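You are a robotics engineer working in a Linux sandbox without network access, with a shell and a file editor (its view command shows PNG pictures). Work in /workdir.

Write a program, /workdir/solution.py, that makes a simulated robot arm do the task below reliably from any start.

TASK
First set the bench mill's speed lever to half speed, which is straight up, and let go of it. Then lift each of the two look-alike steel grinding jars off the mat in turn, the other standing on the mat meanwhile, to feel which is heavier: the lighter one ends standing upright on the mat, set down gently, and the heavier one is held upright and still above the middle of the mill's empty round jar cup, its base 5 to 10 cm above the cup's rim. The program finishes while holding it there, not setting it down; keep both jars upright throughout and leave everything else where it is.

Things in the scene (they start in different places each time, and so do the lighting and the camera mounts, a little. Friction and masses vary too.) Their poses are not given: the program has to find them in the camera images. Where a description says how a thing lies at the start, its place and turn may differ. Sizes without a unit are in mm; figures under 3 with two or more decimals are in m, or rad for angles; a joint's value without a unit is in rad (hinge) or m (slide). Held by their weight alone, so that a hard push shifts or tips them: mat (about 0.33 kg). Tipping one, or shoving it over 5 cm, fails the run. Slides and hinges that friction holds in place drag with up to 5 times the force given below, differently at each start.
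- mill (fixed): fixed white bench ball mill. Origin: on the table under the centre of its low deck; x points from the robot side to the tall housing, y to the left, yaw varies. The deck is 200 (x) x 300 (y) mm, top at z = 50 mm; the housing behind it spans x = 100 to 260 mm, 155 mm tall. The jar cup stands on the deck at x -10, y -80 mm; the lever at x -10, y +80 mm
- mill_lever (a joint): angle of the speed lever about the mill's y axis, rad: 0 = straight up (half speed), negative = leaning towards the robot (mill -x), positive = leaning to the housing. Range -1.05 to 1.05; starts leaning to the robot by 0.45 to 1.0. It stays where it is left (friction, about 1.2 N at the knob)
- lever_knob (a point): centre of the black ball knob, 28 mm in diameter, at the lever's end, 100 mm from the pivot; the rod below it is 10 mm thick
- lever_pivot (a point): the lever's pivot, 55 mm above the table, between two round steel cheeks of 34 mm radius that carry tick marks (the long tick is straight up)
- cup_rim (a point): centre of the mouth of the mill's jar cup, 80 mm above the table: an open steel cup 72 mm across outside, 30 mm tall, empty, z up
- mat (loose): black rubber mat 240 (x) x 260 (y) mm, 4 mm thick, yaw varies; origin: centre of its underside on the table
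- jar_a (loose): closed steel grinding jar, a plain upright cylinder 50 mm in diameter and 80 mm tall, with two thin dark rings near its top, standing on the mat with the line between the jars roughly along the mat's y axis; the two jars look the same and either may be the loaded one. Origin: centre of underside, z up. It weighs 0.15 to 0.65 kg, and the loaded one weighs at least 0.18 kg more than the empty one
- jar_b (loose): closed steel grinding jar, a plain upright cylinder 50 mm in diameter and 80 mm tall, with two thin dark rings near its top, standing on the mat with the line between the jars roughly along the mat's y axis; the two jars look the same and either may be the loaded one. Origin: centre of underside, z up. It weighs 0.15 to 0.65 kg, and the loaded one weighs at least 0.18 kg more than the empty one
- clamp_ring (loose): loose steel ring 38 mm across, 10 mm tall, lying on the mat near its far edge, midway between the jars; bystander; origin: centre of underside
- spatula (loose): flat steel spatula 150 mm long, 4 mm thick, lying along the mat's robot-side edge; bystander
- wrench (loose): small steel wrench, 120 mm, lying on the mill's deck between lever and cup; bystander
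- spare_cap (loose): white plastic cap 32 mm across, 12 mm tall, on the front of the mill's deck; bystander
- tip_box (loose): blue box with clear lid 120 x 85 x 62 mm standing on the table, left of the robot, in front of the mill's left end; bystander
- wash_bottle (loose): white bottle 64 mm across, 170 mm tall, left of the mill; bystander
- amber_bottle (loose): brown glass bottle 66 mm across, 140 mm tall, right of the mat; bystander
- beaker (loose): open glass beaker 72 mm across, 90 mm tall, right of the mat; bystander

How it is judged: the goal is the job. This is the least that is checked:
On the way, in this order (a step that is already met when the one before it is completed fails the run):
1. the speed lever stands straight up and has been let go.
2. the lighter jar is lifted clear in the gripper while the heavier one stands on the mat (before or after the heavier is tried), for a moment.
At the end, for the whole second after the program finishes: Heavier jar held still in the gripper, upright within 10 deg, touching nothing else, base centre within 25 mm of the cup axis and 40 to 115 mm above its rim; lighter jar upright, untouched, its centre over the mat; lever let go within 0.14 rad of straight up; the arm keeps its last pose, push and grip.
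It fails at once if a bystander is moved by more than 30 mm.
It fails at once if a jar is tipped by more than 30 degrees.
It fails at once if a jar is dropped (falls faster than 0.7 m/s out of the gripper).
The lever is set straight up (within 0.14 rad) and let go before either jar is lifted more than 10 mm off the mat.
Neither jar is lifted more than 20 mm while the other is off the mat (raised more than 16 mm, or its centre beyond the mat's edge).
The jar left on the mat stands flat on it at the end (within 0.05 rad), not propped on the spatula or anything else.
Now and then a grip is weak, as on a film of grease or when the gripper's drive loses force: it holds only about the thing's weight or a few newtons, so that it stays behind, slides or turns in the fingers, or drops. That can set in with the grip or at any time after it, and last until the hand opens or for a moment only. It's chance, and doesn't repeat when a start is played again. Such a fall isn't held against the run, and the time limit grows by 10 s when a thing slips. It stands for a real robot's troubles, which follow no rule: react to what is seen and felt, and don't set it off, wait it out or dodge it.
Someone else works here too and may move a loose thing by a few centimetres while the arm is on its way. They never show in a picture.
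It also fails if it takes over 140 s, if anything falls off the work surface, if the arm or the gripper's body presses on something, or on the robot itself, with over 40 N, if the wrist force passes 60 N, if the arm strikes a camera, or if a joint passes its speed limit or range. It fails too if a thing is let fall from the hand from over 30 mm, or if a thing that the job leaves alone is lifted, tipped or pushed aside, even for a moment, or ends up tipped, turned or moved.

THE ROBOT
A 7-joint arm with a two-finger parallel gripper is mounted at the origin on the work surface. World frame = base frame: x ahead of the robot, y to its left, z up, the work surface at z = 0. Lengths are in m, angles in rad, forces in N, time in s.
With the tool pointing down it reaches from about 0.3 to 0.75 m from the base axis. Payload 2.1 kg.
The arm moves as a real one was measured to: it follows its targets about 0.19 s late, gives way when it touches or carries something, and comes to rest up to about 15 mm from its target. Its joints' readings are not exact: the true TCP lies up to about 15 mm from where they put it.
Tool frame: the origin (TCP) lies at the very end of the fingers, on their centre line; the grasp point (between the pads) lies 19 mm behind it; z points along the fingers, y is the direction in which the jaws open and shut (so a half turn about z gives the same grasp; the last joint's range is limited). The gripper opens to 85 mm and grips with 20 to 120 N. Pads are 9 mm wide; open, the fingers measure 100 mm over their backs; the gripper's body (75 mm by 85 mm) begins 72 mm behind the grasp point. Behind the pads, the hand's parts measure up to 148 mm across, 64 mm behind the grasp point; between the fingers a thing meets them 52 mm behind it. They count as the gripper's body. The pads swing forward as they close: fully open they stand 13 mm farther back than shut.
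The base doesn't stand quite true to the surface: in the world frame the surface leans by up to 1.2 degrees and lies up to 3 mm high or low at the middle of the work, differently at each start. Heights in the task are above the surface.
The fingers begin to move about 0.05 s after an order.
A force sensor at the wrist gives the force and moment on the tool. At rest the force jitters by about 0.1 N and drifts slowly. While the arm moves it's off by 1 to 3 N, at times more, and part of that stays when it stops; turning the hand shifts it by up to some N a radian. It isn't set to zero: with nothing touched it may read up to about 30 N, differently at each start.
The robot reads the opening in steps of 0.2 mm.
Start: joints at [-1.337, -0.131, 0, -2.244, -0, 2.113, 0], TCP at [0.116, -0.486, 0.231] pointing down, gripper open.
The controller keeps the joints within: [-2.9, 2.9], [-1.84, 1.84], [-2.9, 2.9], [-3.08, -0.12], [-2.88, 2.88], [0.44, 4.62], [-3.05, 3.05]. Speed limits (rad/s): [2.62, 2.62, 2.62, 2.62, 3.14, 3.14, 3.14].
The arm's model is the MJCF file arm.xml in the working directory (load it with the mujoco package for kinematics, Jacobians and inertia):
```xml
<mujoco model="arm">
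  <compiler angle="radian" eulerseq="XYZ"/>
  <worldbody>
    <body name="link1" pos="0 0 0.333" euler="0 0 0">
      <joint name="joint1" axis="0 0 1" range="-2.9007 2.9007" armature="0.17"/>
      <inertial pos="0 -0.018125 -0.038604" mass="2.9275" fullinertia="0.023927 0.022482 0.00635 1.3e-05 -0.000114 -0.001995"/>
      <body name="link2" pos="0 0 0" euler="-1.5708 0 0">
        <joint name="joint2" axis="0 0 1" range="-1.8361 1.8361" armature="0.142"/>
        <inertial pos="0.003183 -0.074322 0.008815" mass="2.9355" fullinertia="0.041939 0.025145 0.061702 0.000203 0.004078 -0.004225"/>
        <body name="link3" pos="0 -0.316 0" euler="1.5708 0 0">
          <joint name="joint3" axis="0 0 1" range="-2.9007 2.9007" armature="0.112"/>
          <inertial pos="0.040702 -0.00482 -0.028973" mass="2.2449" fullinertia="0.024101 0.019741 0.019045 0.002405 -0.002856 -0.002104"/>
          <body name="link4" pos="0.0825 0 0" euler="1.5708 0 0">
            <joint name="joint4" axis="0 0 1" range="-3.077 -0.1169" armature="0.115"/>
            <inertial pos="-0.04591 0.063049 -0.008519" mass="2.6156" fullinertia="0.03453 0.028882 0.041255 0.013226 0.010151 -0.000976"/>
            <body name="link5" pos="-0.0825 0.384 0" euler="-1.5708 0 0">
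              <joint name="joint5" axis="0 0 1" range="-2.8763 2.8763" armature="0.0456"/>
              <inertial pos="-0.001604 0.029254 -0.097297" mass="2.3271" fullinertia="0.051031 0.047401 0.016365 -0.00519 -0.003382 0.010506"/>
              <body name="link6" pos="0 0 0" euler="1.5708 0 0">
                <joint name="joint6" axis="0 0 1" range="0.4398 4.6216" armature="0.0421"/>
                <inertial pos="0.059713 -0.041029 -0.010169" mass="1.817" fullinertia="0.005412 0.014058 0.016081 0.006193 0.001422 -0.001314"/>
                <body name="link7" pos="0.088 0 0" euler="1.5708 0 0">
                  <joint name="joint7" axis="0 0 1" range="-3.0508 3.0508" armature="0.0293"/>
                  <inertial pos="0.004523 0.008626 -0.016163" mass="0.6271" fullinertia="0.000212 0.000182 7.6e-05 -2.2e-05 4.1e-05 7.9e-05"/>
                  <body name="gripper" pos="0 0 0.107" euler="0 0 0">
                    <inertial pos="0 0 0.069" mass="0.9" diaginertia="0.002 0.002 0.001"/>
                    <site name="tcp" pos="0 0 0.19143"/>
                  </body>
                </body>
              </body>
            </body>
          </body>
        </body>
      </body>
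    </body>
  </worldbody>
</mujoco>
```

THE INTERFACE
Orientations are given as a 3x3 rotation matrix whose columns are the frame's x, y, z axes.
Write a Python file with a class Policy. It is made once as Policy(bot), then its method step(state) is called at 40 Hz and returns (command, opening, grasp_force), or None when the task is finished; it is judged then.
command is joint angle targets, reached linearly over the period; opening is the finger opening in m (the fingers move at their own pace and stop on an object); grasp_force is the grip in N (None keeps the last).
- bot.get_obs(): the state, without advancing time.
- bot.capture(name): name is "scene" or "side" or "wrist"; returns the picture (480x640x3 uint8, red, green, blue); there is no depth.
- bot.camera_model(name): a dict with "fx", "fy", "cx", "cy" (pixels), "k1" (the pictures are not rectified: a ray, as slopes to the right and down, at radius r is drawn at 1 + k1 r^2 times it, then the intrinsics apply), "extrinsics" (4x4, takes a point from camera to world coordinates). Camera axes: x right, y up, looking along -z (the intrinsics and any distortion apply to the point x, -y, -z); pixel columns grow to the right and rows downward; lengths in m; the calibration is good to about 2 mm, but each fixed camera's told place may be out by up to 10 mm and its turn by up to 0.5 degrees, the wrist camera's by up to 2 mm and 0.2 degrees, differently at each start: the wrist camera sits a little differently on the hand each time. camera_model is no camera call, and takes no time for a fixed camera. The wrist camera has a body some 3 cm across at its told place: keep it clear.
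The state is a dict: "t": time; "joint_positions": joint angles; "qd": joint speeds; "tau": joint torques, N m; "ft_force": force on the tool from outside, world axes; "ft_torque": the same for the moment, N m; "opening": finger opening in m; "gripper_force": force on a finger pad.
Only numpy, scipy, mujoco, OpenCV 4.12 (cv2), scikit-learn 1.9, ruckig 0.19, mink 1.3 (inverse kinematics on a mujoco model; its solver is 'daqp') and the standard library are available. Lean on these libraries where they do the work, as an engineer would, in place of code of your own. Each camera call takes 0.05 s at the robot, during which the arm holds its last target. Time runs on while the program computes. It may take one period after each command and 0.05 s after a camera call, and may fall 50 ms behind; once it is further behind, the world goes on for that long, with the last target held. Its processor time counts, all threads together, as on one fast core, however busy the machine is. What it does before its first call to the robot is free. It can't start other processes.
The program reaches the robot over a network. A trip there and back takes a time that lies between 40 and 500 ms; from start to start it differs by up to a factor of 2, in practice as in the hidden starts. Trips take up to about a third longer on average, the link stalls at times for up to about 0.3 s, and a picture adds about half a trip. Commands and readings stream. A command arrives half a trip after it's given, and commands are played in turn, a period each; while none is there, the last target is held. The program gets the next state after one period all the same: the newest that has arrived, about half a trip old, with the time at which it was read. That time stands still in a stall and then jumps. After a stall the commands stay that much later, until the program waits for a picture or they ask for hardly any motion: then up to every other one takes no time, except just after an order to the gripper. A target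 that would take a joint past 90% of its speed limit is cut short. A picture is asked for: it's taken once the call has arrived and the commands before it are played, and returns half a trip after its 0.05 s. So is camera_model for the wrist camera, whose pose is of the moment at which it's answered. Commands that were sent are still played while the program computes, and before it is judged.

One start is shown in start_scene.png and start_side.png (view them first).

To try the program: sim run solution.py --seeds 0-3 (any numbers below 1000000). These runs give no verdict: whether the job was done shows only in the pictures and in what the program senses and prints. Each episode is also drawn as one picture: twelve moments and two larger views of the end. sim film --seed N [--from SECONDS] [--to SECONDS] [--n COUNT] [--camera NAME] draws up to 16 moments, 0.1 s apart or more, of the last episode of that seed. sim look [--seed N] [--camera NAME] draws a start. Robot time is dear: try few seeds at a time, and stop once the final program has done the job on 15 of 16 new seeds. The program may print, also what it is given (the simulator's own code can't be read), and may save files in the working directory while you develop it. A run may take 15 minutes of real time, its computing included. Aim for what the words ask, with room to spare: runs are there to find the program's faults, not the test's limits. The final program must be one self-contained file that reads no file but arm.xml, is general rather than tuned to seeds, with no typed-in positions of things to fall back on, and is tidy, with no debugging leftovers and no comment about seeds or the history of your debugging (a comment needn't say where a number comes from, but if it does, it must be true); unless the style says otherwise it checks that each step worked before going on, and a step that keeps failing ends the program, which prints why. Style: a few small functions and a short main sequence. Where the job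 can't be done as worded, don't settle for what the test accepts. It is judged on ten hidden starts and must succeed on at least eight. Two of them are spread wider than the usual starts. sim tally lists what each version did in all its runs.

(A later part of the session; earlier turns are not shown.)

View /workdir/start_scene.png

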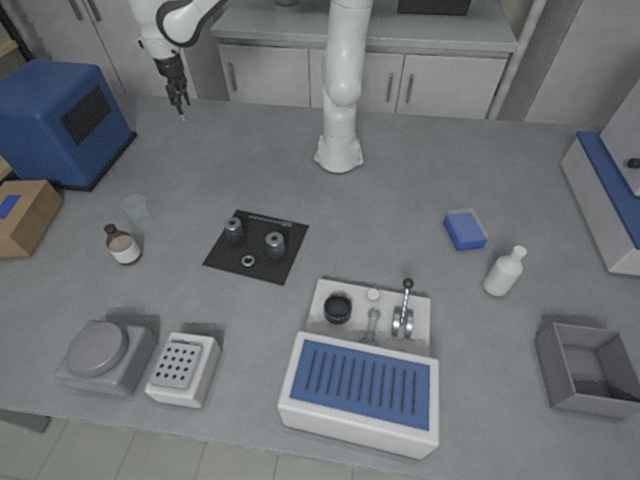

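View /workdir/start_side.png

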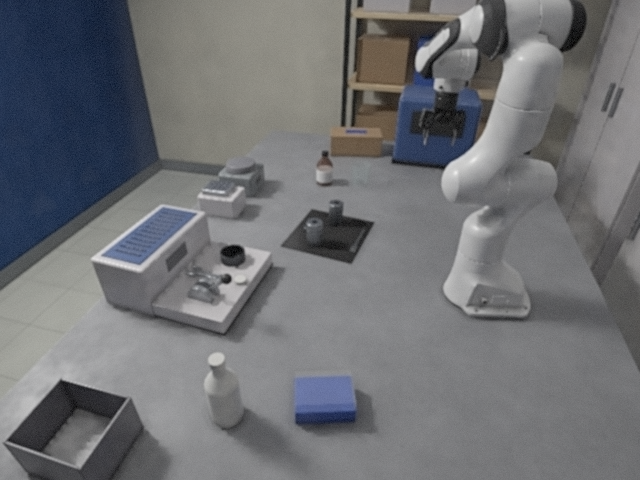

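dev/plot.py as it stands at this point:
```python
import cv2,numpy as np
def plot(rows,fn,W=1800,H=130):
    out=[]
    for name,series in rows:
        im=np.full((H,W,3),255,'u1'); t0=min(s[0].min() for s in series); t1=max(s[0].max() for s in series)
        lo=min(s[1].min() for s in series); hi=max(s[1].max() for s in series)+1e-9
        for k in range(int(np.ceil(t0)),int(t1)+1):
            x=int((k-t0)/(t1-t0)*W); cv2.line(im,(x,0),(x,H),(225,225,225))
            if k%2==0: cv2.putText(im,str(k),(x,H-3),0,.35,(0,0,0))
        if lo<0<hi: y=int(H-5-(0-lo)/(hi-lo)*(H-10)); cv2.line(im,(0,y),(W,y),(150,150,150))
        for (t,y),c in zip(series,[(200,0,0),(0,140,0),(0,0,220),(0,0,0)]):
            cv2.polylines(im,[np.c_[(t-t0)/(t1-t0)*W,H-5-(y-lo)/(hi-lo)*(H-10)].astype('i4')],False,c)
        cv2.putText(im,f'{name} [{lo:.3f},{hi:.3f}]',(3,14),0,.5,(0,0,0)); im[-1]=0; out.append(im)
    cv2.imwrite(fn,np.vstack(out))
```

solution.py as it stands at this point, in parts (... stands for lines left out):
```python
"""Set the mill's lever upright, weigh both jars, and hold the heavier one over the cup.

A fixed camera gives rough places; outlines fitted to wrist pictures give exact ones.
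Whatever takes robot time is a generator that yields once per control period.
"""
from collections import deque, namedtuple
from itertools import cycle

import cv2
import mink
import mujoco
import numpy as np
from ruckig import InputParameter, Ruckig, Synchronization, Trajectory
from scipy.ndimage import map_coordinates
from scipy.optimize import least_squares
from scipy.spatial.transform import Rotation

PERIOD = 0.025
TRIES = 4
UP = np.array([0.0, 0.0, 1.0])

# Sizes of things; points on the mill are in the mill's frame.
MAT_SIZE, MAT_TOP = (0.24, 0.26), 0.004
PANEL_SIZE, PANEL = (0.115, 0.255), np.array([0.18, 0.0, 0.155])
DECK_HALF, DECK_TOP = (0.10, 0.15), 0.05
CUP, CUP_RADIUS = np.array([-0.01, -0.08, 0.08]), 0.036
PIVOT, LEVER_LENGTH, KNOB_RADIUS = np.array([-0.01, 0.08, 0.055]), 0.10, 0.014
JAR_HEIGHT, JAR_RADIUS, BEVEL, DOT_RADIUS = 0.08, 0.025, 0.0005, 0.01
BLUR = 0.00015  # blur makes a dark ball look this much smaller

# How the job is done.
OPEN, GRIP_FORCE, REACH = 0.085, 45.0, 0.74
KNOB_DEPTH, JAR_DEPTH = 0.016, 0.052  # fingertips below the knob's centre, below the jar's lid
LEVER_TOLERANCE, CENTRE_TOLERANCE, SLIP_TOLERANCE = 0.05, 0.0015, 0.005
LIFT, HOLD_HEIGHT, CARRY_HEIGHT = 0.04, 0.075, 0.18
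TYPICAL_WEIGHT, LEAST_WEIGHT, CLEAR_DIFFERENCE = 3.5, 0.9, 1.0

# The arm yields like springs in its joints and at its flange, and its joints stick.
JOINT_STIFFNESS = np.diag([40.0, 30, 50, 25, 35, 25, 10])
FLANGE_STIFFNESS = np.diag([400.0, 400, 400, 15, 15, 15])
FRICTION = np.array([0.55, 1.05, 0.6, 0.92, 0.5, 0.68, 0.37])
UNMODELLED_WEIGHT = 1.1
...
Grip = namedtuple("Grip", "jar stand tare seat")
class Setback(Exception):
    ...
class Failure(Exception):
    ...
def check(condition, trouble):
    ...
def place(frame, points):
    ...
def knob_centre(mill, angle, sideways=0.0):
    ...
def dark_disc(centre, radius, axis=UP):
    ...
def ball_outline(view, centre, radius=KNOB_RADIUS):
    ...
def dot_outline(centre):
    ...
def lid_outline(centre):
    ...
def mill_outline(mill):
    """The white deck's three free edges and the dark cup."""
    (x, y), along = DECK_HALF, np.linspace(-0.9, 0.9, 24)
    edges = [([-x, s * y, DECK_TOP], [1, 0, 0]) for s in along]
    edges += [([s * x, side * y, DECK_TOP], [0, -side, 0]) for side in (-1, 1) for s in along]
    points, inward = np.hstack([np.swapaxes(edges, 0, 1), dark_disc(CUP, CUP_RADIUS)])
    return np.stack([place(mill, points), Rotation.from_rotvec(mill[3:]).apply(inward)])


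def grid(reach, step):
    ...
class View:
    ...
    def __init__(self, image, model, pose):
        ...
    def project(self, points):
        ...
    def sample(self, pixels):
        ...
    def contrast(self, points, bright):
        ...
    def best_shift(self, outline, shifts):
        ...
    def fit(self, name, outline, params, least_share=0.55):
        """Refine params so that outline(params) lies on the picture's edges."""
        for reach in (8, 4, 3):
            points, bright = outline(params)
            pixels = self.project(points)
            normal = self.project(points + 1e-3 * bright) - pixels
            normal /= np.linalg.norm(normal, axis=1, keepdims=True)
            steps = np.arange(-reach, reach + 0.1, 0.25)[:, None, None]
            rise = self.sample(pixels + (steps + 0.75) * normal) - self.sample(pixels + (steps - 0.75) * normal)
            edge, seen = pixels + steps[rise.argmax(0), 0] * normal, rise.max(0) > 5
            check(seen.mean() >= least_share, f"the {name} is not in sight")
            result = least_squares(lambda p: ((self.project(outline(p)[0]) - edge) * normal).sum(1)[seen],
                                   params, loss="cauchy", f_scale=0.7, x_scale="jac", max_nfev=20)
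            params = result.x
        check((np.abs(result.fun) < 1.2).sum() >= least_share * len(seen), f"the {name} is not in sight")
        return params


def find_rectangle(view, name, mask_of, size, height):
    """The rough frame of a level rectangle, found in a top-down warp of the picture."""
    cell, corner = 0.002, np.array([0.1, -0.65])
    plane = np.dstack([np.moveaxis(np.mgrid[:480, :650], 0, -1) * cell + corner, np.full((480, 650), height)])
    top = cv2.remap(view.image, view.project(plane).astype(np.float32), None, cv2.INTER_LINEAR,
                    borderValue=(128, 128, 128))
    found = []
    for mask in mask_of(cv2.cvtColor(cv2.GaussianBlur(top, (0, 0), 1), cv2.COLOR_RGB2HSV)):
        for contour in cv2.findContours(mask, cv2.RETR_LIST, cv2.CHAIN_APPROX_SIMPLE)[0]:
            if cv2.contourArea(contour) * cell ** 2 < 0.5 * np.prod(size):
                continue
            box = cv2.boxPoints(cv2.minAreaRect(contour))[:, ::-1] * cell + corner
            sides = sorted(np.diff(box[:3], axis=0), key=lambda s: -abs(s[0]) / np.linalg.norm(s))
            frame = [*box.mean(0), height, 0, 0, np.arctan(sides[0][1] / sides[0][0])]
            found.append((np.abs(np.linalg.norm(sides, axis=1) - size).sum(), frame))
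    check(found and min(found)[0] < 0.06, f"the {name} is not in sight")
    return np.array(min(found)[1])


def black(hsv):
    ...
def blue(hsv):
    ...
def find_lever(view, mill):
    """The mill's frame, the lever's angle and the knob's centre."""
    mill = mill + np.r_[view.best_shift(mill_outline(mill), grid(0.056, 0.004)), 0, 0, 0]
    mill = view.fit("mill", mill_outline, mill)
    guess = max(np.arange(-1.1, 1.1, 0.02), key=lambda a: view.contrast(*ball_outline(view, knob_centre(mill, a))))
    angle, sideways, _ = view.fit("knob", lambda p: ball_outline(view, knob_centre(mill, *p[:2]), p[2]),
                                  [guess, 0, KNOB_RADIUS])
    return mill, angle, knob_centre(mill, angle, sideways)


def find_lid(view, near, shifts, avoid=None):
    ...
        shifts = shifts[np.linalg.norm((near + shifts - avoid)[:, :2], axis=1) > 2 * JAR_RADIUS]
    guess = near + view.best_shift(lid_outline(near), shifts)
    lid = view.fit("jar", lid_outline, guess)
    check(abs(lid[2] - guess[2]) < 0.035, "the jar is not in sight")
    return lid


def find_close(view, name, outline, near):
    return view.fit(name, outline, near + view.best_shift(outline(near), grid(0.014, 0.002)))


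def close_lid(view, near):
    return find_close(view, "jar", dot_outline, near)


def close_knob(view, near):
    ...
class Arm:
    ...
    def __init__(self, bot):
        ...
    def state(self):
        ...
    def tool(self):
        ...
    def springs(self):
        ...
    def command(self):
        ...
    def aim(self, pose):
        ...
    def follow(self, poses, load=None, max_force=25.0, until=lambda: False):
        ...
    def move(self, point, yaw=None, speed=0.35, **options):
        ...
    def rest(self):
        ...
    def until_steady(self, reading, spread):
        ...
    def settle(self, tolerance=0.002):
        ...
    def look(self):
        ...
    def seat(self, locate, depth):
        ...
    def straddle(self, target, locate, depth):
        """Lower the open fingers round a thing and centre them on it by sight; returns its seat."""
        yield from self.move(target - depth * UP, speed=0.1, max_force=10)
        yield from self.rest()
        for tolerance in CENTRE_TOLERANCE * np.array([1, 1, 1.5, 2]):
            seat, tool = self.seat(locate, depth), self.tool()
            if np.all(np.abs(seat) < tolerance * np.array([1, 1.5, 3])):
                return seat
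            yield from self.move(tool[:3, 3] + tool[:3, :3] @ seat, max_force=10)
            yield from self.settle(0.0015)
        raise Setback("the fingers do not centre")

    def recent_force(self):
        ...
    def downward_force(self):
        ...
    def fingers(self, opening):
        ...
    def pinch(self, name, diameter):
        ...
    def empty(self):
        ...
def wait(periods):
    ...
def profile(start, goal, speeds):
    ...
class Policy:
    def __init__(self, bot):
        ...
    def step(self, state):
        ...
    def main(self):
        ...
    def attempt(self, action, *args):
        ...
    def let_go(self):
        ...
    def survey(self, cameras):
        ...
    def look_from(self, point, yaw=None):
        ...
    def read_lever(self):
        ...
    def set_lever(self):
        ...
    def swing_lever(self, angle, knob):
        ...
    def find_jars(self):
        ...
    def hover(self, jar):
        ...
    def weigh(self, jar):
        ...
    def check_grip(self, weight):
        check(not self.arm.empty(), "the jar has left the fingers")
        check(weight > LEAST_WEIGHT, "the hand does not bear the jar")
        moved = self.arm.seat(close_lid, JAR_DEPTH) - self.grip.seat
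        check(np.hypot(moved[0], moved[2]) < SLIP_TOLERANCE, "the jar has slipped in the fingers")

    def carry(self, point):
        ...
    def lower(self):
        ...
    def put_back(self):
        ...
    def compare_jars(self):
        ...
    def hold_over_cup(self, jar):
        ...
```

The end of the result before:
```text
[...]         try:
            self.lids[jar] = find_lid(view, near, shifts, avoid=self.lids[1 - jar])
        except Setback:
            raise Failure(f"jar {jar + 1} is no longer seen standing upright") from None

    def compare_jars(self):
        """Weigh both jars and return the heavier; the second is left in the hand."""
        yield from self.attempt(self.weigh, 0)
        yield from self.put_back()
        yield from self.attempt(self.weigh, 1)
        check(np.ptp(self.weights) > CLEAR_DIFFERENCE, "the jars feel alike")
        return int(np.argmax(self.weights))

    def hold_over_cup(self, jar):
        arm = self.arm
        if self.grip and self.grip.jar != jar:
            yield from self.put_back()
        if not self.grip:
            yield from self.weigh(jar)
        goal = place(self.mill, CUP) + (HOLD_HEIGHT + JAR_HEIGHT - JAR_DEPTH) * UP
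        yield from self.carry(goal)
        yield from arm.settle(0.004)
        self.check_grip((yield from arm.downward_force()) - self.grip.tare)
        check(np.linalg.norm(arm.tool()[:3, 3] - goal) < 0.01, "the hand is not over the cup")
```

```bash
cd /workdir; cat > dev/t5.py <<'E'
import pickle,sys; sys.path.insert(0,'dev'); from plot import *
rows=[]
for k,a in (('8',60.8),('9',74),('f2',78.5),('7',32.2),('6',77),('3',70.5)):
    L,P=pickle.load(open(f'data/s{k}.pkl','rb')); L=[l for l in L if a<l[1]['t']<a+4]
    t=np.array([l[1]['t'] for l in L]); F=np.array([l[1]['ft_force'] for l in L]); F-=F[0]; z=np.array([l[3][2,3] for l in L]); g=np.array([l[1]['gripper_force'] for l in L])
    rows.append((k,[(t,F[:,2]),(t,(z-z[0])*250),(t,g/5)]))
plot(rows,'pics/plot.png',W=1200,H=190)
E
python dev/t5.py
```

View /workdir/pics/plot.png

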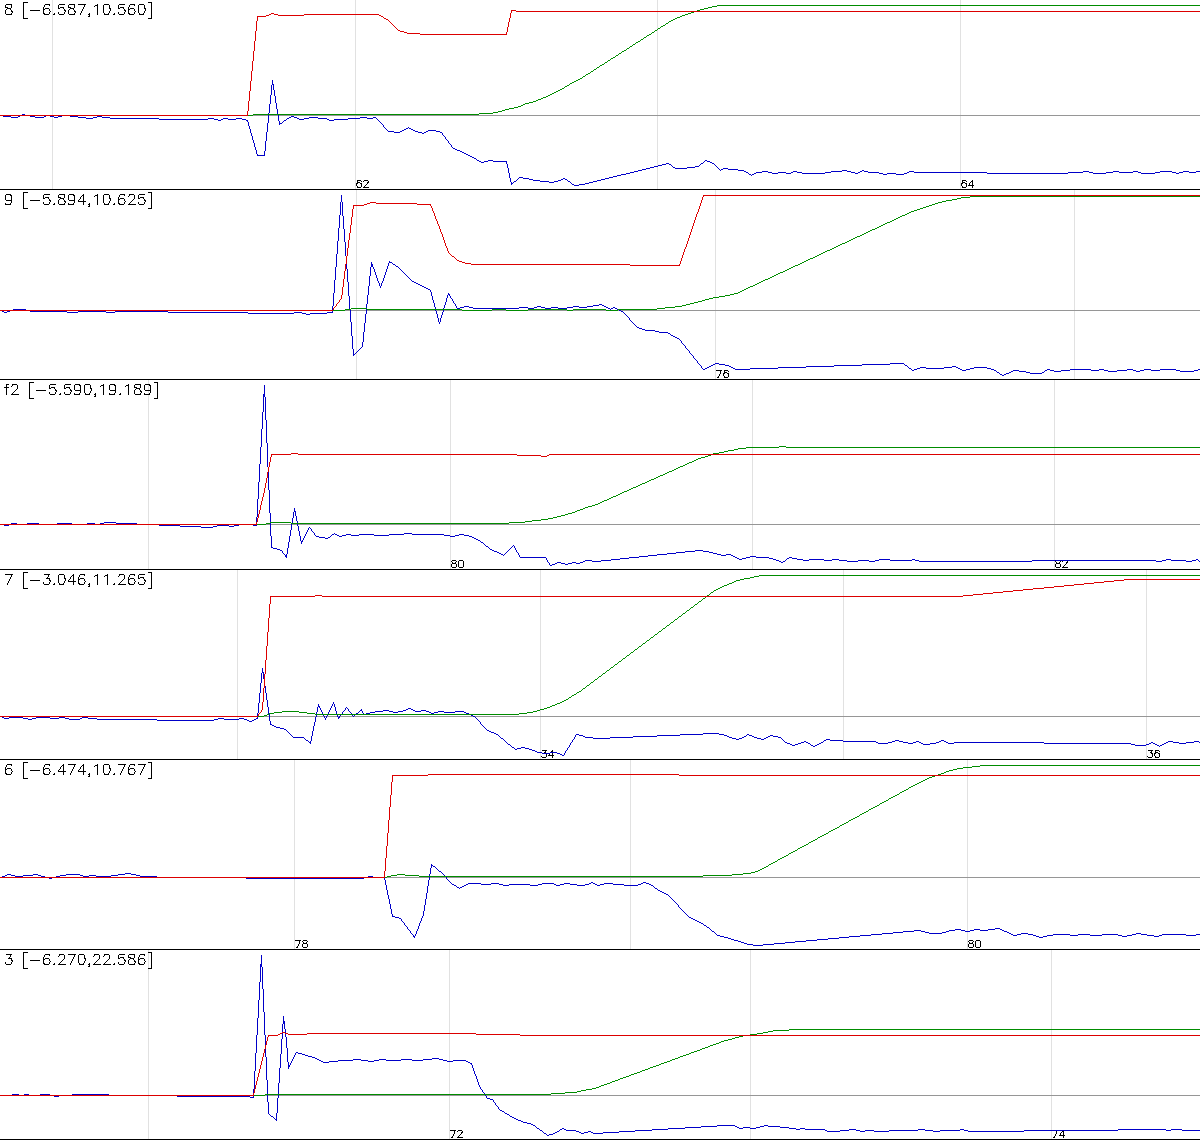

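```bash
cd /workdir; python - <<'E'
s=open('solution.py').read()
def rep(a,b):
    global s
    assert s.count(a)==1,a
    s=s.replace(a,b)
rep("3.5, 0.9, 1.0","3.5, 0.7, 1.0")
rep('''        check(weight > LEAST_WEIGHT, "the hand does not bear the jar")
''','''        check(self.arm.state["gripper_force"] > GRIP_FORCE / 4, "the grip has lost its force")
        check(weight > LEAST_WEIGHT, "the hand does not bear the jar")
''')
rep('''        for tolerance in CENTRE_TOLERANCE * np.array([1, 1, 1.5, 2]):
            seat, tool = self.seat(locate, depth), self.tool()
            if np.all(np.abs(seat) < tolerance * np.array([1, 1.5, 3])):
''','''        for leeway in 1, 1, 1.5, 2:
            seat, tool = self.seat(locate, depth), self.tool()
            if np.all(np.abs(seat) < leeway * SEAT_TOLERANCE):
''')
rep("LEVER_TOLERANCE, CENTRE_TOLERANCE, SLIP_TOLERANCE = 0.05, 0.0015, 0.005\n","LEVER_TOLERANCE, SLIP_TOLERANCE = 0.05, 0.005\nSEAT_TOLERANCE = np.array([0.0015, 0.0022, 0.0045])  # tool axes; tightest across the narrow pads\n")
rep("LIFT, HOLD_HEIGHT, CARRY_HEIGHT = 0.04, 0.075, 0.18","LIFT, HOLD_HEIGHT, CARRY_HEIGHT = 0.04, 0.077, 0.18  # jar's base above mat, cup's rim, table")
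rep("PANEL_SIZE, PANEL = (0.115, 0.255), np.array([0.18, 0.0, 0.155])","PANEL_SIZE, PANEL = (0.115, 0.255), np.array([0.18, 0.0, 0.155])  # the housing's blue top")
rep("mask_of, size","masks_of, size"); rep("in mask_of(","in masks_of(")
rep('''def find_close(view, name, outline, near):
''','''def find_close(view, name, outline, near):
    """The centre of a round outline that lies between the fingers."""
''')
open('solution.py','w').write(s)
E
sim run solution.py --seeds 100-107
```

```text
seed 100: ran (73.31 s, 0.35 s of it while the program computed)
  peaks (forces smoothed over 0.04 s; joint_speed as a share of its limit): {'wrist_N': 7.42, 'joint_speed': 0.45}
  printed:
    The lever stands at -0.648 rad.
    The lever stands at -0.012 rad.
    Jar 1 weighs 5.02 N.
    Jar 2 weighs 1.77 N.
    Jar 1 weighs 5.07 N.
    Done: the heavier jar is held over the cup.
seed 101: ran (73.21 s, 0.22 s of it while the program computed)
  peaks (forces smoothed over 0.04 s; joint_speed as a share of its limit): {'wrist_N': 8.34, 'joint_speed': 0.44}
  printed:
    The lever stands at -0.961 rad.
    The lever stands at -0.008 rad.
    Jar 1 weighs 4.55 N.
    Jar 2 weighs 1.75 N.
    Jar 1 weighs 4.62 N.
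    Done: the heavier jar is held over the cup.
seed 102: ran (63.06 s, 0.17 s of it while the program computed)
  peaks (forces smoothed over 0.04 s; joint_speed as a share of its limit): {'wrist_N': 8.31, 'joint_speed': 0.47}
  printed:
    4 s, set_lever: the knob is not in sight.
    6 s, set_lever: the knob is not in sight.
    The lever stands at -0.876 rad.
    The lever stands at 0.002 rad.
    Jar 1 weighs 2.25 N.
    Jar 2 weighs 5.17 N.
    Done: the heavier jar is held over the cup.
seed 103: ran (65.66 s, 0.17 s of it while the program computed)
  peaks (forces smoothed over 0.04 s; joint_speed as a share of its limit): {'wrist_N': 8.47, 'joint_speed': 0.43}
  printed:
    The lever stands at -0.924 rad.
    The lever stands at 0.011 rad.
    Jar 1 weighs 2.56 N.
    Jar 2 weighs 5.82 N.
    Done: the heavier jar is held over the cup.
seed 104: ran (82.73 s, 0.21 s of it while the program computed)
  peaks (forces smoothed over 0.04 s; joint_speed as a share of its limit): {'wrist_N': 7.53, 'joint_speed': 0.44}
  printed:
    The lever stands at -0.758 rad.
    The lever stands at -0.015 rad.
    Jar 1 weighs 5.14 N.
    Jar 2 weighs 2.15 N.
    Jar 1 weighs 5.05 N.
    Done: the heavier jar is held over the cup.
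seed 105: ran (58.64 s, 0.22 s of it while the program computed)
  peaks (forces smoothed over 0.04 s; joint_speed as a share of its limit): {'wrist_N': 10.3, 'joint_speed': 0.43}
  printed:
    The lever stands at -0.537 rad.
    The lever stands at 0.011 rad.
    Jar 1 weighs 2.10 N.
    Jar 2 weighs 5.25 N.
    Done: the heavier jar is held over the cup.
seed 106: ran (77.22 s, 0.25 s of it while the program computed)
  peaks (forces smoothed over 0.04 s; joint_speed as a share of its limit): {'wrist_N': 10.21, 'joint_speed': 0.44}
  printed:
    The lever stands at -0.529 rad.
    The lever stands at 0.002 rad.
    Jar 1 weighs 4.74 N.
    Jar 2 weighs 2.54 N.
    Jar 1 weighs 4.53 N.
    Done: the heavier jar is held over the cup.
seed 107: ran (87.67 s, 0.14 s of it while the program computed)
  peaks (forces smoothed over 0.04 s; joint_speed as a share of its limit): {'wrist_N': 9.68, 'joint_speed': 0.49}
  printed:
    The lever stands at -0.768 rad.
    The lever stands at -0.002 rad.
    Jar 1 weighs 4.85 N.
    Jar 2 weighs 1.89 N.
    65 s, hold_over_cup: the jar is not in sight.
    Jar 1 weighs 5.13 N.
    Done: the heavier jar is held over the cup.
seed 100 drawn, picture: /workdir/pics/film_27_100.png
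seed 101 drawn, picture: /workdir/pics/film_27_101.png
seed 102 drawn, picture: /workdir/pics/film_27_102.png
seed 103 drawn, picture: /workdir/pics/film_27_103.png
seed 104 drawn, picture: /workdir/pics/film_27_104.png
seed 105 drawn, picture: /workdir/pics/film_27_105.png
seed 106 drawn, picture: /workdir/pics/film_27_106.png
seed 107 drawn, picture: /workdir/pics/film_27_107.png
8 run
```

```bash
cd /workdir; sim film --seed 102 --from 4 --to 9 --n 3 --camera wrist; sim film --seed 107 --from 58 --to 70 --n 12 --camera wrist
```

```text
picture: /workdir/pics/part_1_102.png
picture: /workdir/pics/part_2_107.png
```

View /workdir/pics/part_1_102.png

View /workdir/pics/part_2_107.png

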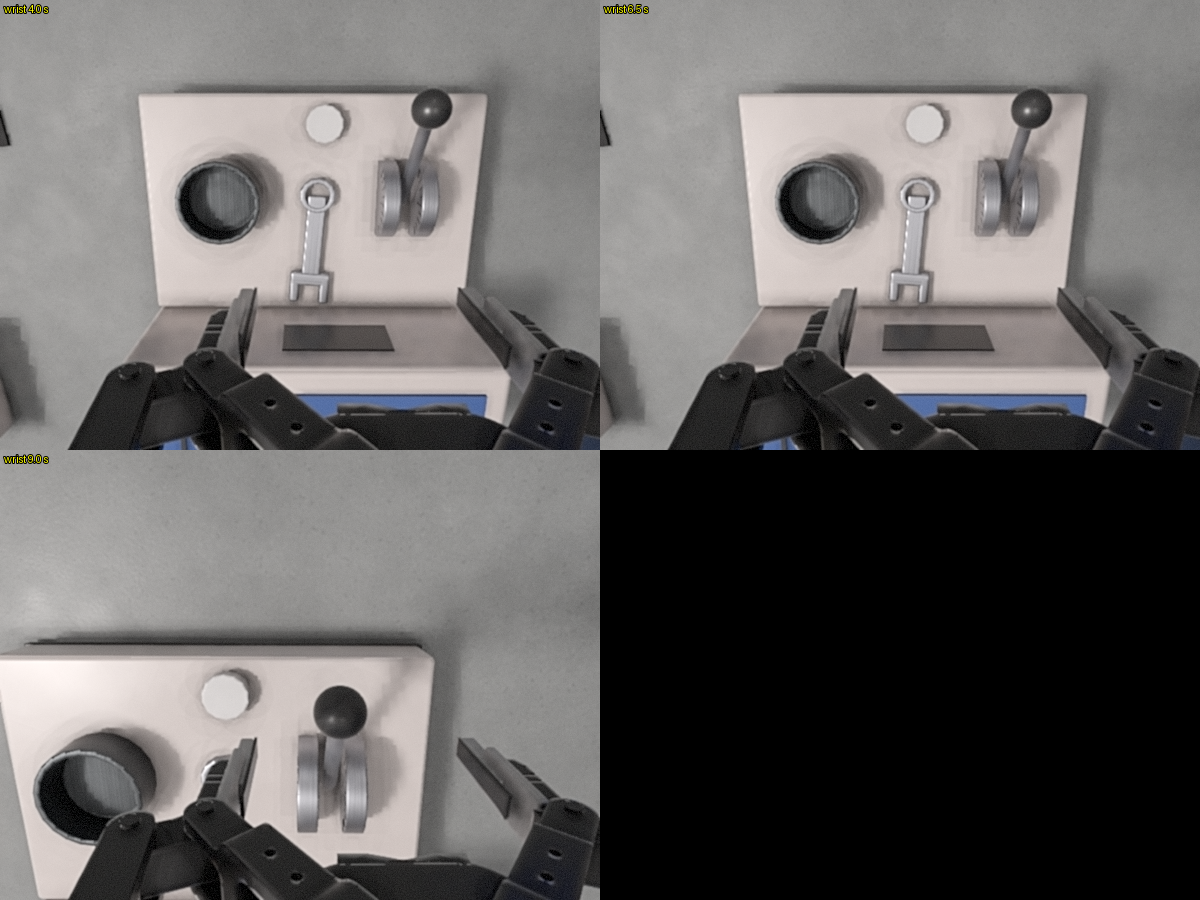

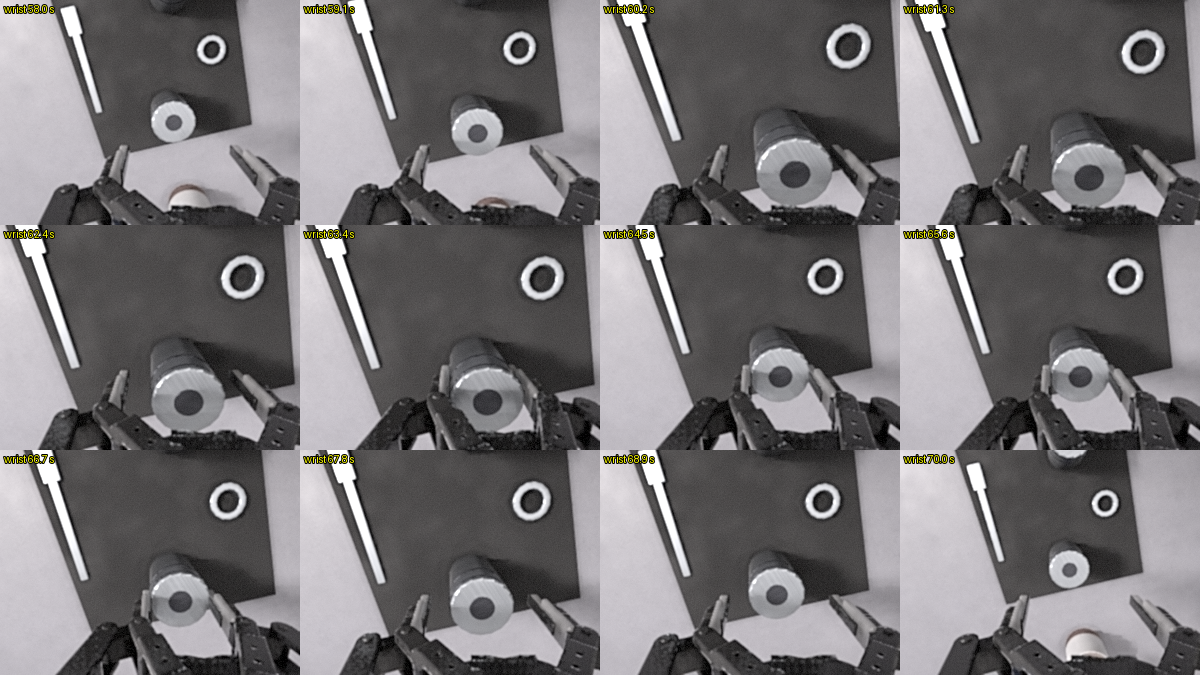

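```bash
cd /workdir; (cat solution.py; cat <<'E'
def _m(self):
    yield from self.attempt(self.survey, cycle(["scene", "side"]))
    yield from self.read_lever()
Policy.main=_m
E
cat dev/wrap.py) > dev/short.py; sim run dev/short.py --seeds 102 | tee dev/last.txt; awk '/^seed [0-9]+: /{s=$2; sub(":","",s)} /saved/{system("mv data/r_"$2".pkl data/s"s".pkl")}' dev/last.txt
cat > dev/t6.py <<'E'
import pickle,sys,glob; sys.path.insert(0,'.'); from solution import *
np.set_printoptions(precision=3,suppress=True,linewidth=170)
for k in '102 1 2 3 4 5 6 7 8 9'.split():
    L,P=pickle.load(open(f'data/s{k}.pkl','rb'))
    for p in P:
        if p[4] and p[4][0][0]=='mill':
            v=View(*p[1:4]); m=p[4][0][3]; A=np.arange(-1.1,1.1,.02); Y=np.arange(-.008,.0081,.002)
            C=np.array([[v.contrast(*ball_outline(v,knob_centre(m,a,y))) for y in Y] for a in A]); i,j=np.unravel_index(C.argmax(),C.shape)
            far=np.abs(A-A[i])>.2
            print(k,'tilt',m[3:5],'best',round(A[i],2),Y[j].round(3),C[i,j].round(2),'y=0:',C[~far,4].max().round(2),'rival',C[far].max().round(2),p[4][1][1],p[4][1][3])
E
python dev/t6.py
```

```text
seed 102: ran (6.17 s, 0.05 s of it while the program computed)
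  peaks (forces smoothed over 0.04 s; joint_speed as a share of its limit): {'wrist_N': 1.59, 'joint_speed': 0.47}
  printed:
    Stopped: the knob is not in sight.
    saved 52808
seed 102 drawn, picture: /workdir/pics/film_28_102.png
1 run
102 tilt [ 0.062 -0.018] best -0.88 0.008 0.98 y=0: 0.3 rival 0.65 False [-0.1    0.     0.014]
1 tilt [-0.007  0.007] best -0.56 0.004 0.99 y=0: 0.99 rival 0.37 True [-0.544  0.002  0.014]
1 tilt [-0.008  0.008] best 0.0 0.004 0.97 y=0: 0.88 rival 0.28 True [-0.006  0.002  0.014]
2 tilt [ 0.023 -0.017] best -0.64 0.002 1.0 y=0: 1.0 rival 0.56 True [-0.627  0.003  0.014]
2 tilt [ 0.021 -0.018] best 0.0 0.004 1.0 y=0: 0.75 rival 0.66 True [-0.008  0.003  0.014]
3 tilt [ 0.001 -0.019] best -0.78 0.002 0.99 y=0: 0.99 rival 0.63 True [-0.79   0.003  0.014]
3 tilt [-0.    -0.016] best 0.0 0.004 1.0 y=0: 0.8 rival 0.62 True [-0.007  0.003  0.014]
4 tilt [-0.011  0.003] best -0.8 0.002 0.99 y=0: 0.99 rival 0.45 True [-0.81   0.002  0.014]
4 tilt [-0.011  0.002] best 0.0 0.004 0.99 y=0: 0.91 rival 0.43 True [0.006 0.003 0.014]
5 tilt [ 0.02 -0.01] best -0.58 0.002 1.0 y=0: 1.0 rival 0.66 True [-0.571  0.003  0.014]
5 tilt [ 0.023 -0.01 ] best 0.02 0.004 0.99 y=0: 0.73 rival 0.43 True [0.004 0.003 0.014]
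6 tilt [-0.001  0.006] best -0.56 0.004 1.0 y=0: 1.0 rival 0.49 True [-0.554  0.003  0.014]
6 tilt [-0.002  0.006] best 0.02 0.004 0.99 y=0: 0.92 rival 0.57 True [0.008 0.003 0.014]
7 tilt [ 0.016 -0.023] best -0.66 0.002 1.0 y=0: 1.0 rival 0.66 True [-0.654  0.002  0.014]
7 tilt [ 0.015 -0.024] best -0.02 0.004 1.0 y=0: 0.97 rival 0.47 True [-0.006  0.003  0.014]
8 tilt [-0.009 -0.003] best -0.8 0.004 1.0 y=0: 1.0 rival 0.51 True [-0.804  0.002  0.014]
8 tilt [-0.011 -0.003] best 0.0 0.002 0.99 y=0: 0.95 rival 0.32 True [0.    0.002 0.014]
9 tilt [-0.006  0.005] best -0.52 0.004 0.99 y=0: 0.89 rival 0.57 True [-0.495  0.003  0.014]
9 tilt [-0.006  0.006] best 0.02 0.004 0.99 y=0: 0.77 rival 0.31 True [0.003 0.003 0.014]
```

```bash
cd /workdir; python - <<'E'
s=open('solution.py').read()
def rep(a,b):
    global s
    assert s.count(a)==1,a
    s=s.replace(a,b)
rep('''    """The white deck's three free edges and the dark cup."""
''','''    """The white deck's three free edges and the side of the cup's rim that faces away from MILL_VIEW's camera."""
''')
rep('''    points, inward = np.hstack([np.swapaxes(edges, 0, 1), dark_disc(CUP, CUP_RADIUS)])
''','''    rim = dark_disc(CUP, CUP_RADIUS)
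    points, inward = np.hstack([np.swapaxes(edges, 0, 1), rim[:, rim[1] @ [1, -1, 0] > -0.4]])
''')
rep("The white deck's three free edges and the side of the cup's rim that faces away from MILL_VIEW's camera.","The white deck's three free edges, and the part of the cup's rim that is seen against the deck.")
rep('''    guess = max(np.arange(-1.1, 1.1, 0.02), key=lambda a: view.contrast(*ball_outline(view, knob_centre(mill, a))))
''','''    guess = max(product(np.arange(-1.1, 1.1, 0.03), np.arange(-0.009, 0.01, 0.003)),
                key=lambda p: view.contrast(*ball_outline(view, knob_centre(mill, *p))))
''')
rep("[guess, 0, KNOB_RADIUS]","[*guess, KNOB_RADIUS]")
rep("import cycle","import cycle, product")
open('solution.py','w').write(s)
E
cat > dev/t7.py <<'E'
import pickle,sys,glob,time; sys.path.insert(0,'.'); from solution import *
np.set_printoptions(precision=3,suppress=True,linewidth=170); rng=np.random.default_rng(0)
for k in '102 1 2 3 4 5 6 7 8 9'.split():
    L,P=pickle.load(open(f'data/s{k}.pkl','rb'))
    for p in P:
        if p[4] and p[4][0][0]=='mill':
            v=View(*p[1:4]); m=p[4][0][3]; R=[]; t=time.time()
            for i in range(12):
                g=np.r_[m[:2]+rng.uniform(-.035,.035,2),m[2]+rng.uniform(-.016,.016),0,0,m[5]+rng.uniform(-.035,.035)]
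                try: mm,a,kn=find_lever(v,g); R.append(np.r_[mm[:3]-m[:3],mm[3:5],a])
                except Setback as e: print('   ',e)
            R=np.array(R); print(k,np.median(R,0),'ptp',np.ptp(R,axis=0),'old',m[3:5],round(p[4][1][3][0],3),round((time.time()-t)/12,2))
E
python dev/t7.py
```

```text
102 [ 0.     0.001  0.     0.002 -0.015 -0.874] ptp [0.    0.001 0.001 0.057 0.002 0.005] old [ 0.062 -0.018] -0.1 0.21
1 [ 0.     0.    -0.    -0.01   0.002 -0.539] ptp [0.001 0.005 0.014 0.079 0.03  0.054] old [-0.007  0.007] -0.544 0.2
1 [ 0.     0.     0.    -0.011  0.003  0.   ] ptp [0.    0.    0.    0.002 0.001 0.002] old [-0.008  0.008] -0.006 0.17
2 [ 0.     0.     0.     0.018 -0.02  -0.621] ptp [0.    0.    0.    0.001 0.001 0.002] old [ 0.023 -0.017] -0.627 0.18
2 [ 0.     0.     0.     0.017 -0.022 -0.002] ptp [0.    0.    0.    0.001 0.001 0.001] old [ 0.021 -0.018] -0.008 0.19
3 [ 0.     0.     0.    -0.    -0.021 -0.788] ptp [0.    0.    0.    0.001 0.001 0.001] old [ 0.001 -0.019] -0.79 0.17
3 [ 0.     0.     0.     0.    -0.019 -0.004] ptp [0.    0.    0.    0.    0.001 0.001] old [-0.    -0.016] -0.007 0.18
4 [ 0.     0.     0.    -0.016 -0.002 -0.804] ptp [0.    0.    0.    0.002 0.002 0.002] old [-0.011  0.003] -0.81 0.15
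4 [ 0.     0.     0.    -0.014 -0.002  0.011] ptp [0.    0.    0.    0.001 0.002 0.002] old [-0.011  0.002] 0.006 0.15
5 [ 0.    -0.     0.     0.017 -0.013 -0.567] ptp [0.    0.    0.    0.003 0.002 0.002] old [ 0.02 -0.01] -0.571 0.16
5 [ 0.     0.     0.     0.019 -0.014  0.009] ptp [0.    0.    0.    0.001 0.001 0.001] old [ 0.023 -0.01 ] 0.004 0.15
6 [ 0.     0.     0.    -0.006  0.002 -0.549] ptp [0.    0.    0.    0.001 0.001 0.001] old [-0.001  0.006] -0.554 0.15
6 [ 0.     0.     0.    -0.007  0.001  0.015] ptp [0.    0.    0.    0.002 0.004 0.004] old [-0.002  0.006] 0.008 0.17
7 [ 0.     0.    -0.     0.012 -0.029 -0.647] ptp [0.    0.    0.    0.001 0.002 0.002] old [ 0.016 -0.023] -0.654 0.18
7 [ 0.     0.     0.     0.012 -0.028 -0.001] ptp [0.    0.    0.    0.001 0.002 0.003] old [ 0.015 -0.024] -0.006 0.17
8 [ 0.     0.     0.    -0.014 -0.007 -0.799] ptp [0.    0.    0.    0.001 0.002 0.002] old [-0.009 -0.003] -0.804 0.17
8 [ 0.     0.     0.    -0.015 -0.01   0.009] ptp [0.    0.    0.    0.001 0.002 0.002] old [-0.011 -0.003] 0.0 0.17
9 [ 0.     0.     0.    -0.008  0.002 -0.491] ptp [0.    0.    0.    0.001 0.001 0.001] old [-0.006  0.005] -0.495 0.21
9 [-0.     0.     0.    -0.008  0.004  0.008] ptp [0.    0.    0.    0.001 0.001 0.001] old [-0.006  0.006] 0.003 0.2
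```

```bash
cd /workdir; sed -i 's/for reach in (8, 4, 3):/for reach in (10, 8, 5, 3):/; s/f_scale=0.7,/f_scale=reach \/ 4,/' solution.py; sed -i 's/range(12)/range(25)/; s/\/12,2/\/25,2/' dev/t7.py; python dev/t7.py
cat > dev/t8.py <<'E'
import pickle,sys; sys.path.insert(0,'.'); import solution as S; from solution import *
np.set_printoptions(precision=1,suppress=True,linewidth=170); rng=np.random.default_rng(0)
share=[]; ls=S.least_squares
def f(*a,**k):
    r=ls(*a,**k); f.n=(np.abs(r.fun)<1.2).sum(); return r
S.least_squares=f; out={}
for k in '1 2 3 4 5 6 7 8 9 f1 f2 f4'.split():
    L,P=pickle.load(open(f'data/s{k}.pkl','rb'))
    for p in P:
        if len(p[4])==0 or p[4][0][0]=='mill': continue
        v=View(*p[1:4])
        for name,ok,px,c in p[4]:
            if not ok: continue
            kind='knob' if name=='knob' else 'lid' if len(px)==64 else 'dot'
            for i in range(4):
                try:
                    if kind=='lid': r=find_lid(v,c+rng.uniform(-1,1,3)*[.035,.035,.018],grid(.06,.003))
                    else: r=(close_knob if kind=='knob' else close_lid)(v,c+rng.uniform(-1,1,3)*[.008,.008,.009])
                    out.setdefault(kind,[]).append((np.linalg.norm(r-c)*1e3,f.n/len(px)))
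                except Setback: print('miss',k,p[0],kind)
for k,o in out.items(): o=np.array(o); print(k,len(o),'dev mm',np.percentile(o[:,0],[50,95,100]),'share %',np.percentile(o[:,1],[0,5,50])*100)
E
python dev/t8.py
```

```text
    the mill is not in sight
102 [ 0.     0.001  0.     0.002 -0.014 -0.875] ptp [0.    0.    0.    0.002 0.002 0.002] old [ 0.062 -0.018] -0.1 0.19
1 [ 0.     0.    -0.    -0.01   0.002 -0.539] ptp [0.    0.    0.    0.001 0.002 0.003] old [-0.007  0.007] -0.544 0.22
1 [ 0.     0.     0.    -0.011  0.003  0.   ] ptp [0.    0.    0.    0.001 0.001 0.002] old [-0.008  0.008] -0.006 0.19
2 [ 0.     0.     0.     0.018 -0.021 -0.621] ptp [0.    0.    0.    0.001 0.001 0.001] old [ 0.023 -0.017] -0.627 0.19
2 [ 0.    -0.     0.     0.018 -0.022 -0.002] ptp [0.    0.    0.    0.001 0.001 0.001] old [ 0.021 -0.018] -0.008 0.23
3 [ 0.     0.     0.    -0.001 -0.021 -0.788] ptp [0.    0.    0.    0.001 0.001 0.001] old [ 0.001 -0.019] -0.79 0.28
3 [ 0.    -0.     0.    -0.    -0.019 -0.005] ptp [0.    0.    0.    0.001 0.001 0.001] old [-0.    -0.016] -0.007 0.26
4 [ 0.     0.     0.    -0.016 -0.002 -0.805] ptp [0.    0.    0.    0.001 0.001 0.002] old [-0.011  0.003] -0.81 0.19
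4 [ 0.     0.     0.    -0.014 -0.002  0.011] ptp [0.    0.    0.    0.001 0.001 0.002] old [-0.011  0.002] 0.006 0.18
5 [ 0.    -0.     0.     0.017 -0.013 -0.567] ptp [0.    0.    0.    0.001 0.001 0.001] old [ 0.02 -0.01] -0.571 0.23
5 [ 0.     0.     0.     0.019 -0.013  0.009] ptp [0.    0.    0.    0.001 0.001 0.001] old [ 0.023 -0.01 ] 0.004 0.23
6 [ 0.     0.     0.    -0.006  0.002 -0.549] ptp [0.    0.    0.    0.001 0.001 0.001] old [-0.001  0.006] -0.554 0.21
6 [ 0.     0.     0.    -0.007  0.002  0.014] ptp [0.    0.    0.    0.001 0.001 0.002] old [-0.002  0.006] 0.008 0.22
7 [ 0.     0.    -0.     0.013 -0.028 -0.648] ptp [0.    0.    0.    0.003 0.001 0.002] old [ 0.016 -0.023] -0.654 0.18
7 [ 0.     0.     0.     0.012 -0.028 -0.001] ptp [0.    0.    0.    0.002 0.001 0.002] old [ 0.015 -0.024] -0.006 0.17
8 [ 0.     0.     0.    -0.013 -0.007 -0.799] ptp [0.    0.    0.    0.001 0.001 0.001] old [-0.009 -0.003] -0.804 0.19
8 [ 0.     0.     0.    -0.015 -0.01   0.008] ptp [0.    0.    0.    0.001 0.001 0.001] old [-0.011 -0.003] 0.0 0.18
9 [ 0.     0.     0.    -0.007  0.002 -0.492] ptp [0.    0.    0.    0.001 0.001 0.001] old [-0.006  0.005] -0.495 0.17
9 [ 0.     0.     0.    -0.009  0.004  0.007] ptp [0.    0.    0.    0.001 0.001 0.001] old [-0.006  0.006] 0.003 0.15
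knob 100 dev mm [0.1 0.3 0.4] share % [84.4 87.5 96.9]
lid 320 dev mm [0.1 6.1 7.4] share % [79.7 82.8 95.3]
dot 452 dev mm [0.1 0.2 0.3] share % [90.6 90.6 96.9]
```

```bash
cd /workdir; sed -i 's/find_close(view, "jar", dot_outline/find_close(view, "lid between the fingers", dot_outline/' solution.py; md5sum solution.py; sim run solution.py --seeds 200-207
```

```text
8fd5dbb3d8ff1d56254a7ab317771f92  solution.py
seed 200: ran (82.65 s, 0.36 s of it while the program computed)
  peaks (forces smoothed over 0.04 s; joint_speed as a share of its limit): {'wrist_N': 6.69, 'joint_speed': 0.46}
  printed:
    The lever stands at -0.739 rad.
    The lever stands at 0.007 rad.
    Jar 1 weighs 4.52 N.
    Jar 2 weighs 2.73 N.
    Jar 1 weighs 4.62 N.
    Done: the heavier jar is held over the cup.
seed 201: ran (62.49 s, 0.33 s of it while the program computed)
  peaks (forces smoothed over 0.04 s; joint_speed as a share of its limit): {'wrist_N': 9.63, 'joint_speed': 0.44}
  printed:
    The lever stands at -0.567 rad.
    The lever stands at -0.001 rad.
    Jar 1 weighs 1.53 N.
    Jar 2 weighs 5.26 N.
    Done: the heavier jar is held over the cup.
seed 202: ran (76.22 s, 0.28 s of it while the program computed)
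  peaks (forces smoothed over 0.04 s; joint_speed as a share of its limit): {'wrist_N': 7.74, 'joint_speed': 0.43}
  printed:
    The lever stands at -0.962 rad.
    The lever stands at -0.015 rad.
    Jar 1 weighs 4.38 N.
    Jar 2 weighs 1.80 N.
    Jar 1 weighs 4.53 N.
    Done: the heavier jar is held over the cup.
seed 203: ran (54.69 s, 0.55 s of it while the program computed)
  peaks (forces smoothed over 0.04 s; joint_speed as a share of its limit): {'wrist_N': 8.45, 'joint_speed': 0.5}
  printed:
    The lever stands at -0.512 rad.
    The lever stands at 0.009 rad.
    Jar 1 weighs 2.51 N.
    Jar 2 weighs 5.84 N.
    Done: the heavier jar is held over the cup.
seed 204: ran (66.65 s, 0.43 s of it while the program computed)
  peaks (forces smoothed over 0.04 s; joint_speed as a share of its limit): {'wrist_N': 8.0, 'joint_speed': 0.44}
  printed:
    The lever stands at -0.839 rad.
    The lever stands at -0.007 rad.
    Jar 1 weighs 2.38 N.
    Jar 2 weighs 5.90 N.
    Done: the heavier jar is held over the cup.
seed 205: ran (74.28 s, 0.42 s of it while the program computed)
  peaks (forces smoothed over 0.04 s; joint_speed as a share of its limit): {'wrist_N': 6.04, 'joint_speed': 0.45}
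  printed:
    The lever stands at -0.817 rad.
    The lever stands at 0.001 rad.
    Jar 1 weighs 2.41 N.
    Jar 2 weighs 4.59 N.
    Done: the heavier jar is held over the cup.
seed 206: ran (60.09 s, 0.43 s of it while the program computed)
  peaks (forces smoothed over 0.04 s; joint_speed as a share of its limit): {'wrist_N': 9.2, 'joint_speed': 0.43}
  printed:
    The lever stands at -0.501 rad.
    The lever stands at 0.005 rad.
    Jar 1 weighs 2.41 N.
    Jar 2 weighs 5.21 N.
    Done: the heavier jar is held over the cup.
seed 207: ran (60.54 s, 0.45 s of it while the program computed)
  peaks (forces smoothed over 0.04 s; joint_speed as a share of its limit): {'wrist_N': 9.42, 'joint_speed': 0.45}
  printed:
    The lever stands at -0.811 rad.
    The lever stands at -0.008 rad.
    Jar 1 weighs 2.45 N.
    Jar 2 weighs 4.72 N.
    Done: the heavier jar is held over the cup.
seed 200 drawn, picture: /workdir/pics/film_36_200.png
seed 201 drawn, picture: /workdir/pics/film_36_201.png
seed 202 drawn, picture: /workdir/pics/film_36_202.png
seed 203 drawn, picture: /workdir/pics/film_36_203.png
seed 204 drawn, picture: /workdir/pics/film_36_204.png
seed 205 drawn, picture: /workdir/pics/film_36_205.png
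seed 206 drawn, picture: /workdir/pics/film_36_206.png
seed 207 drawn, picture: /workdir/pics/film_36_207.png
8 run
```

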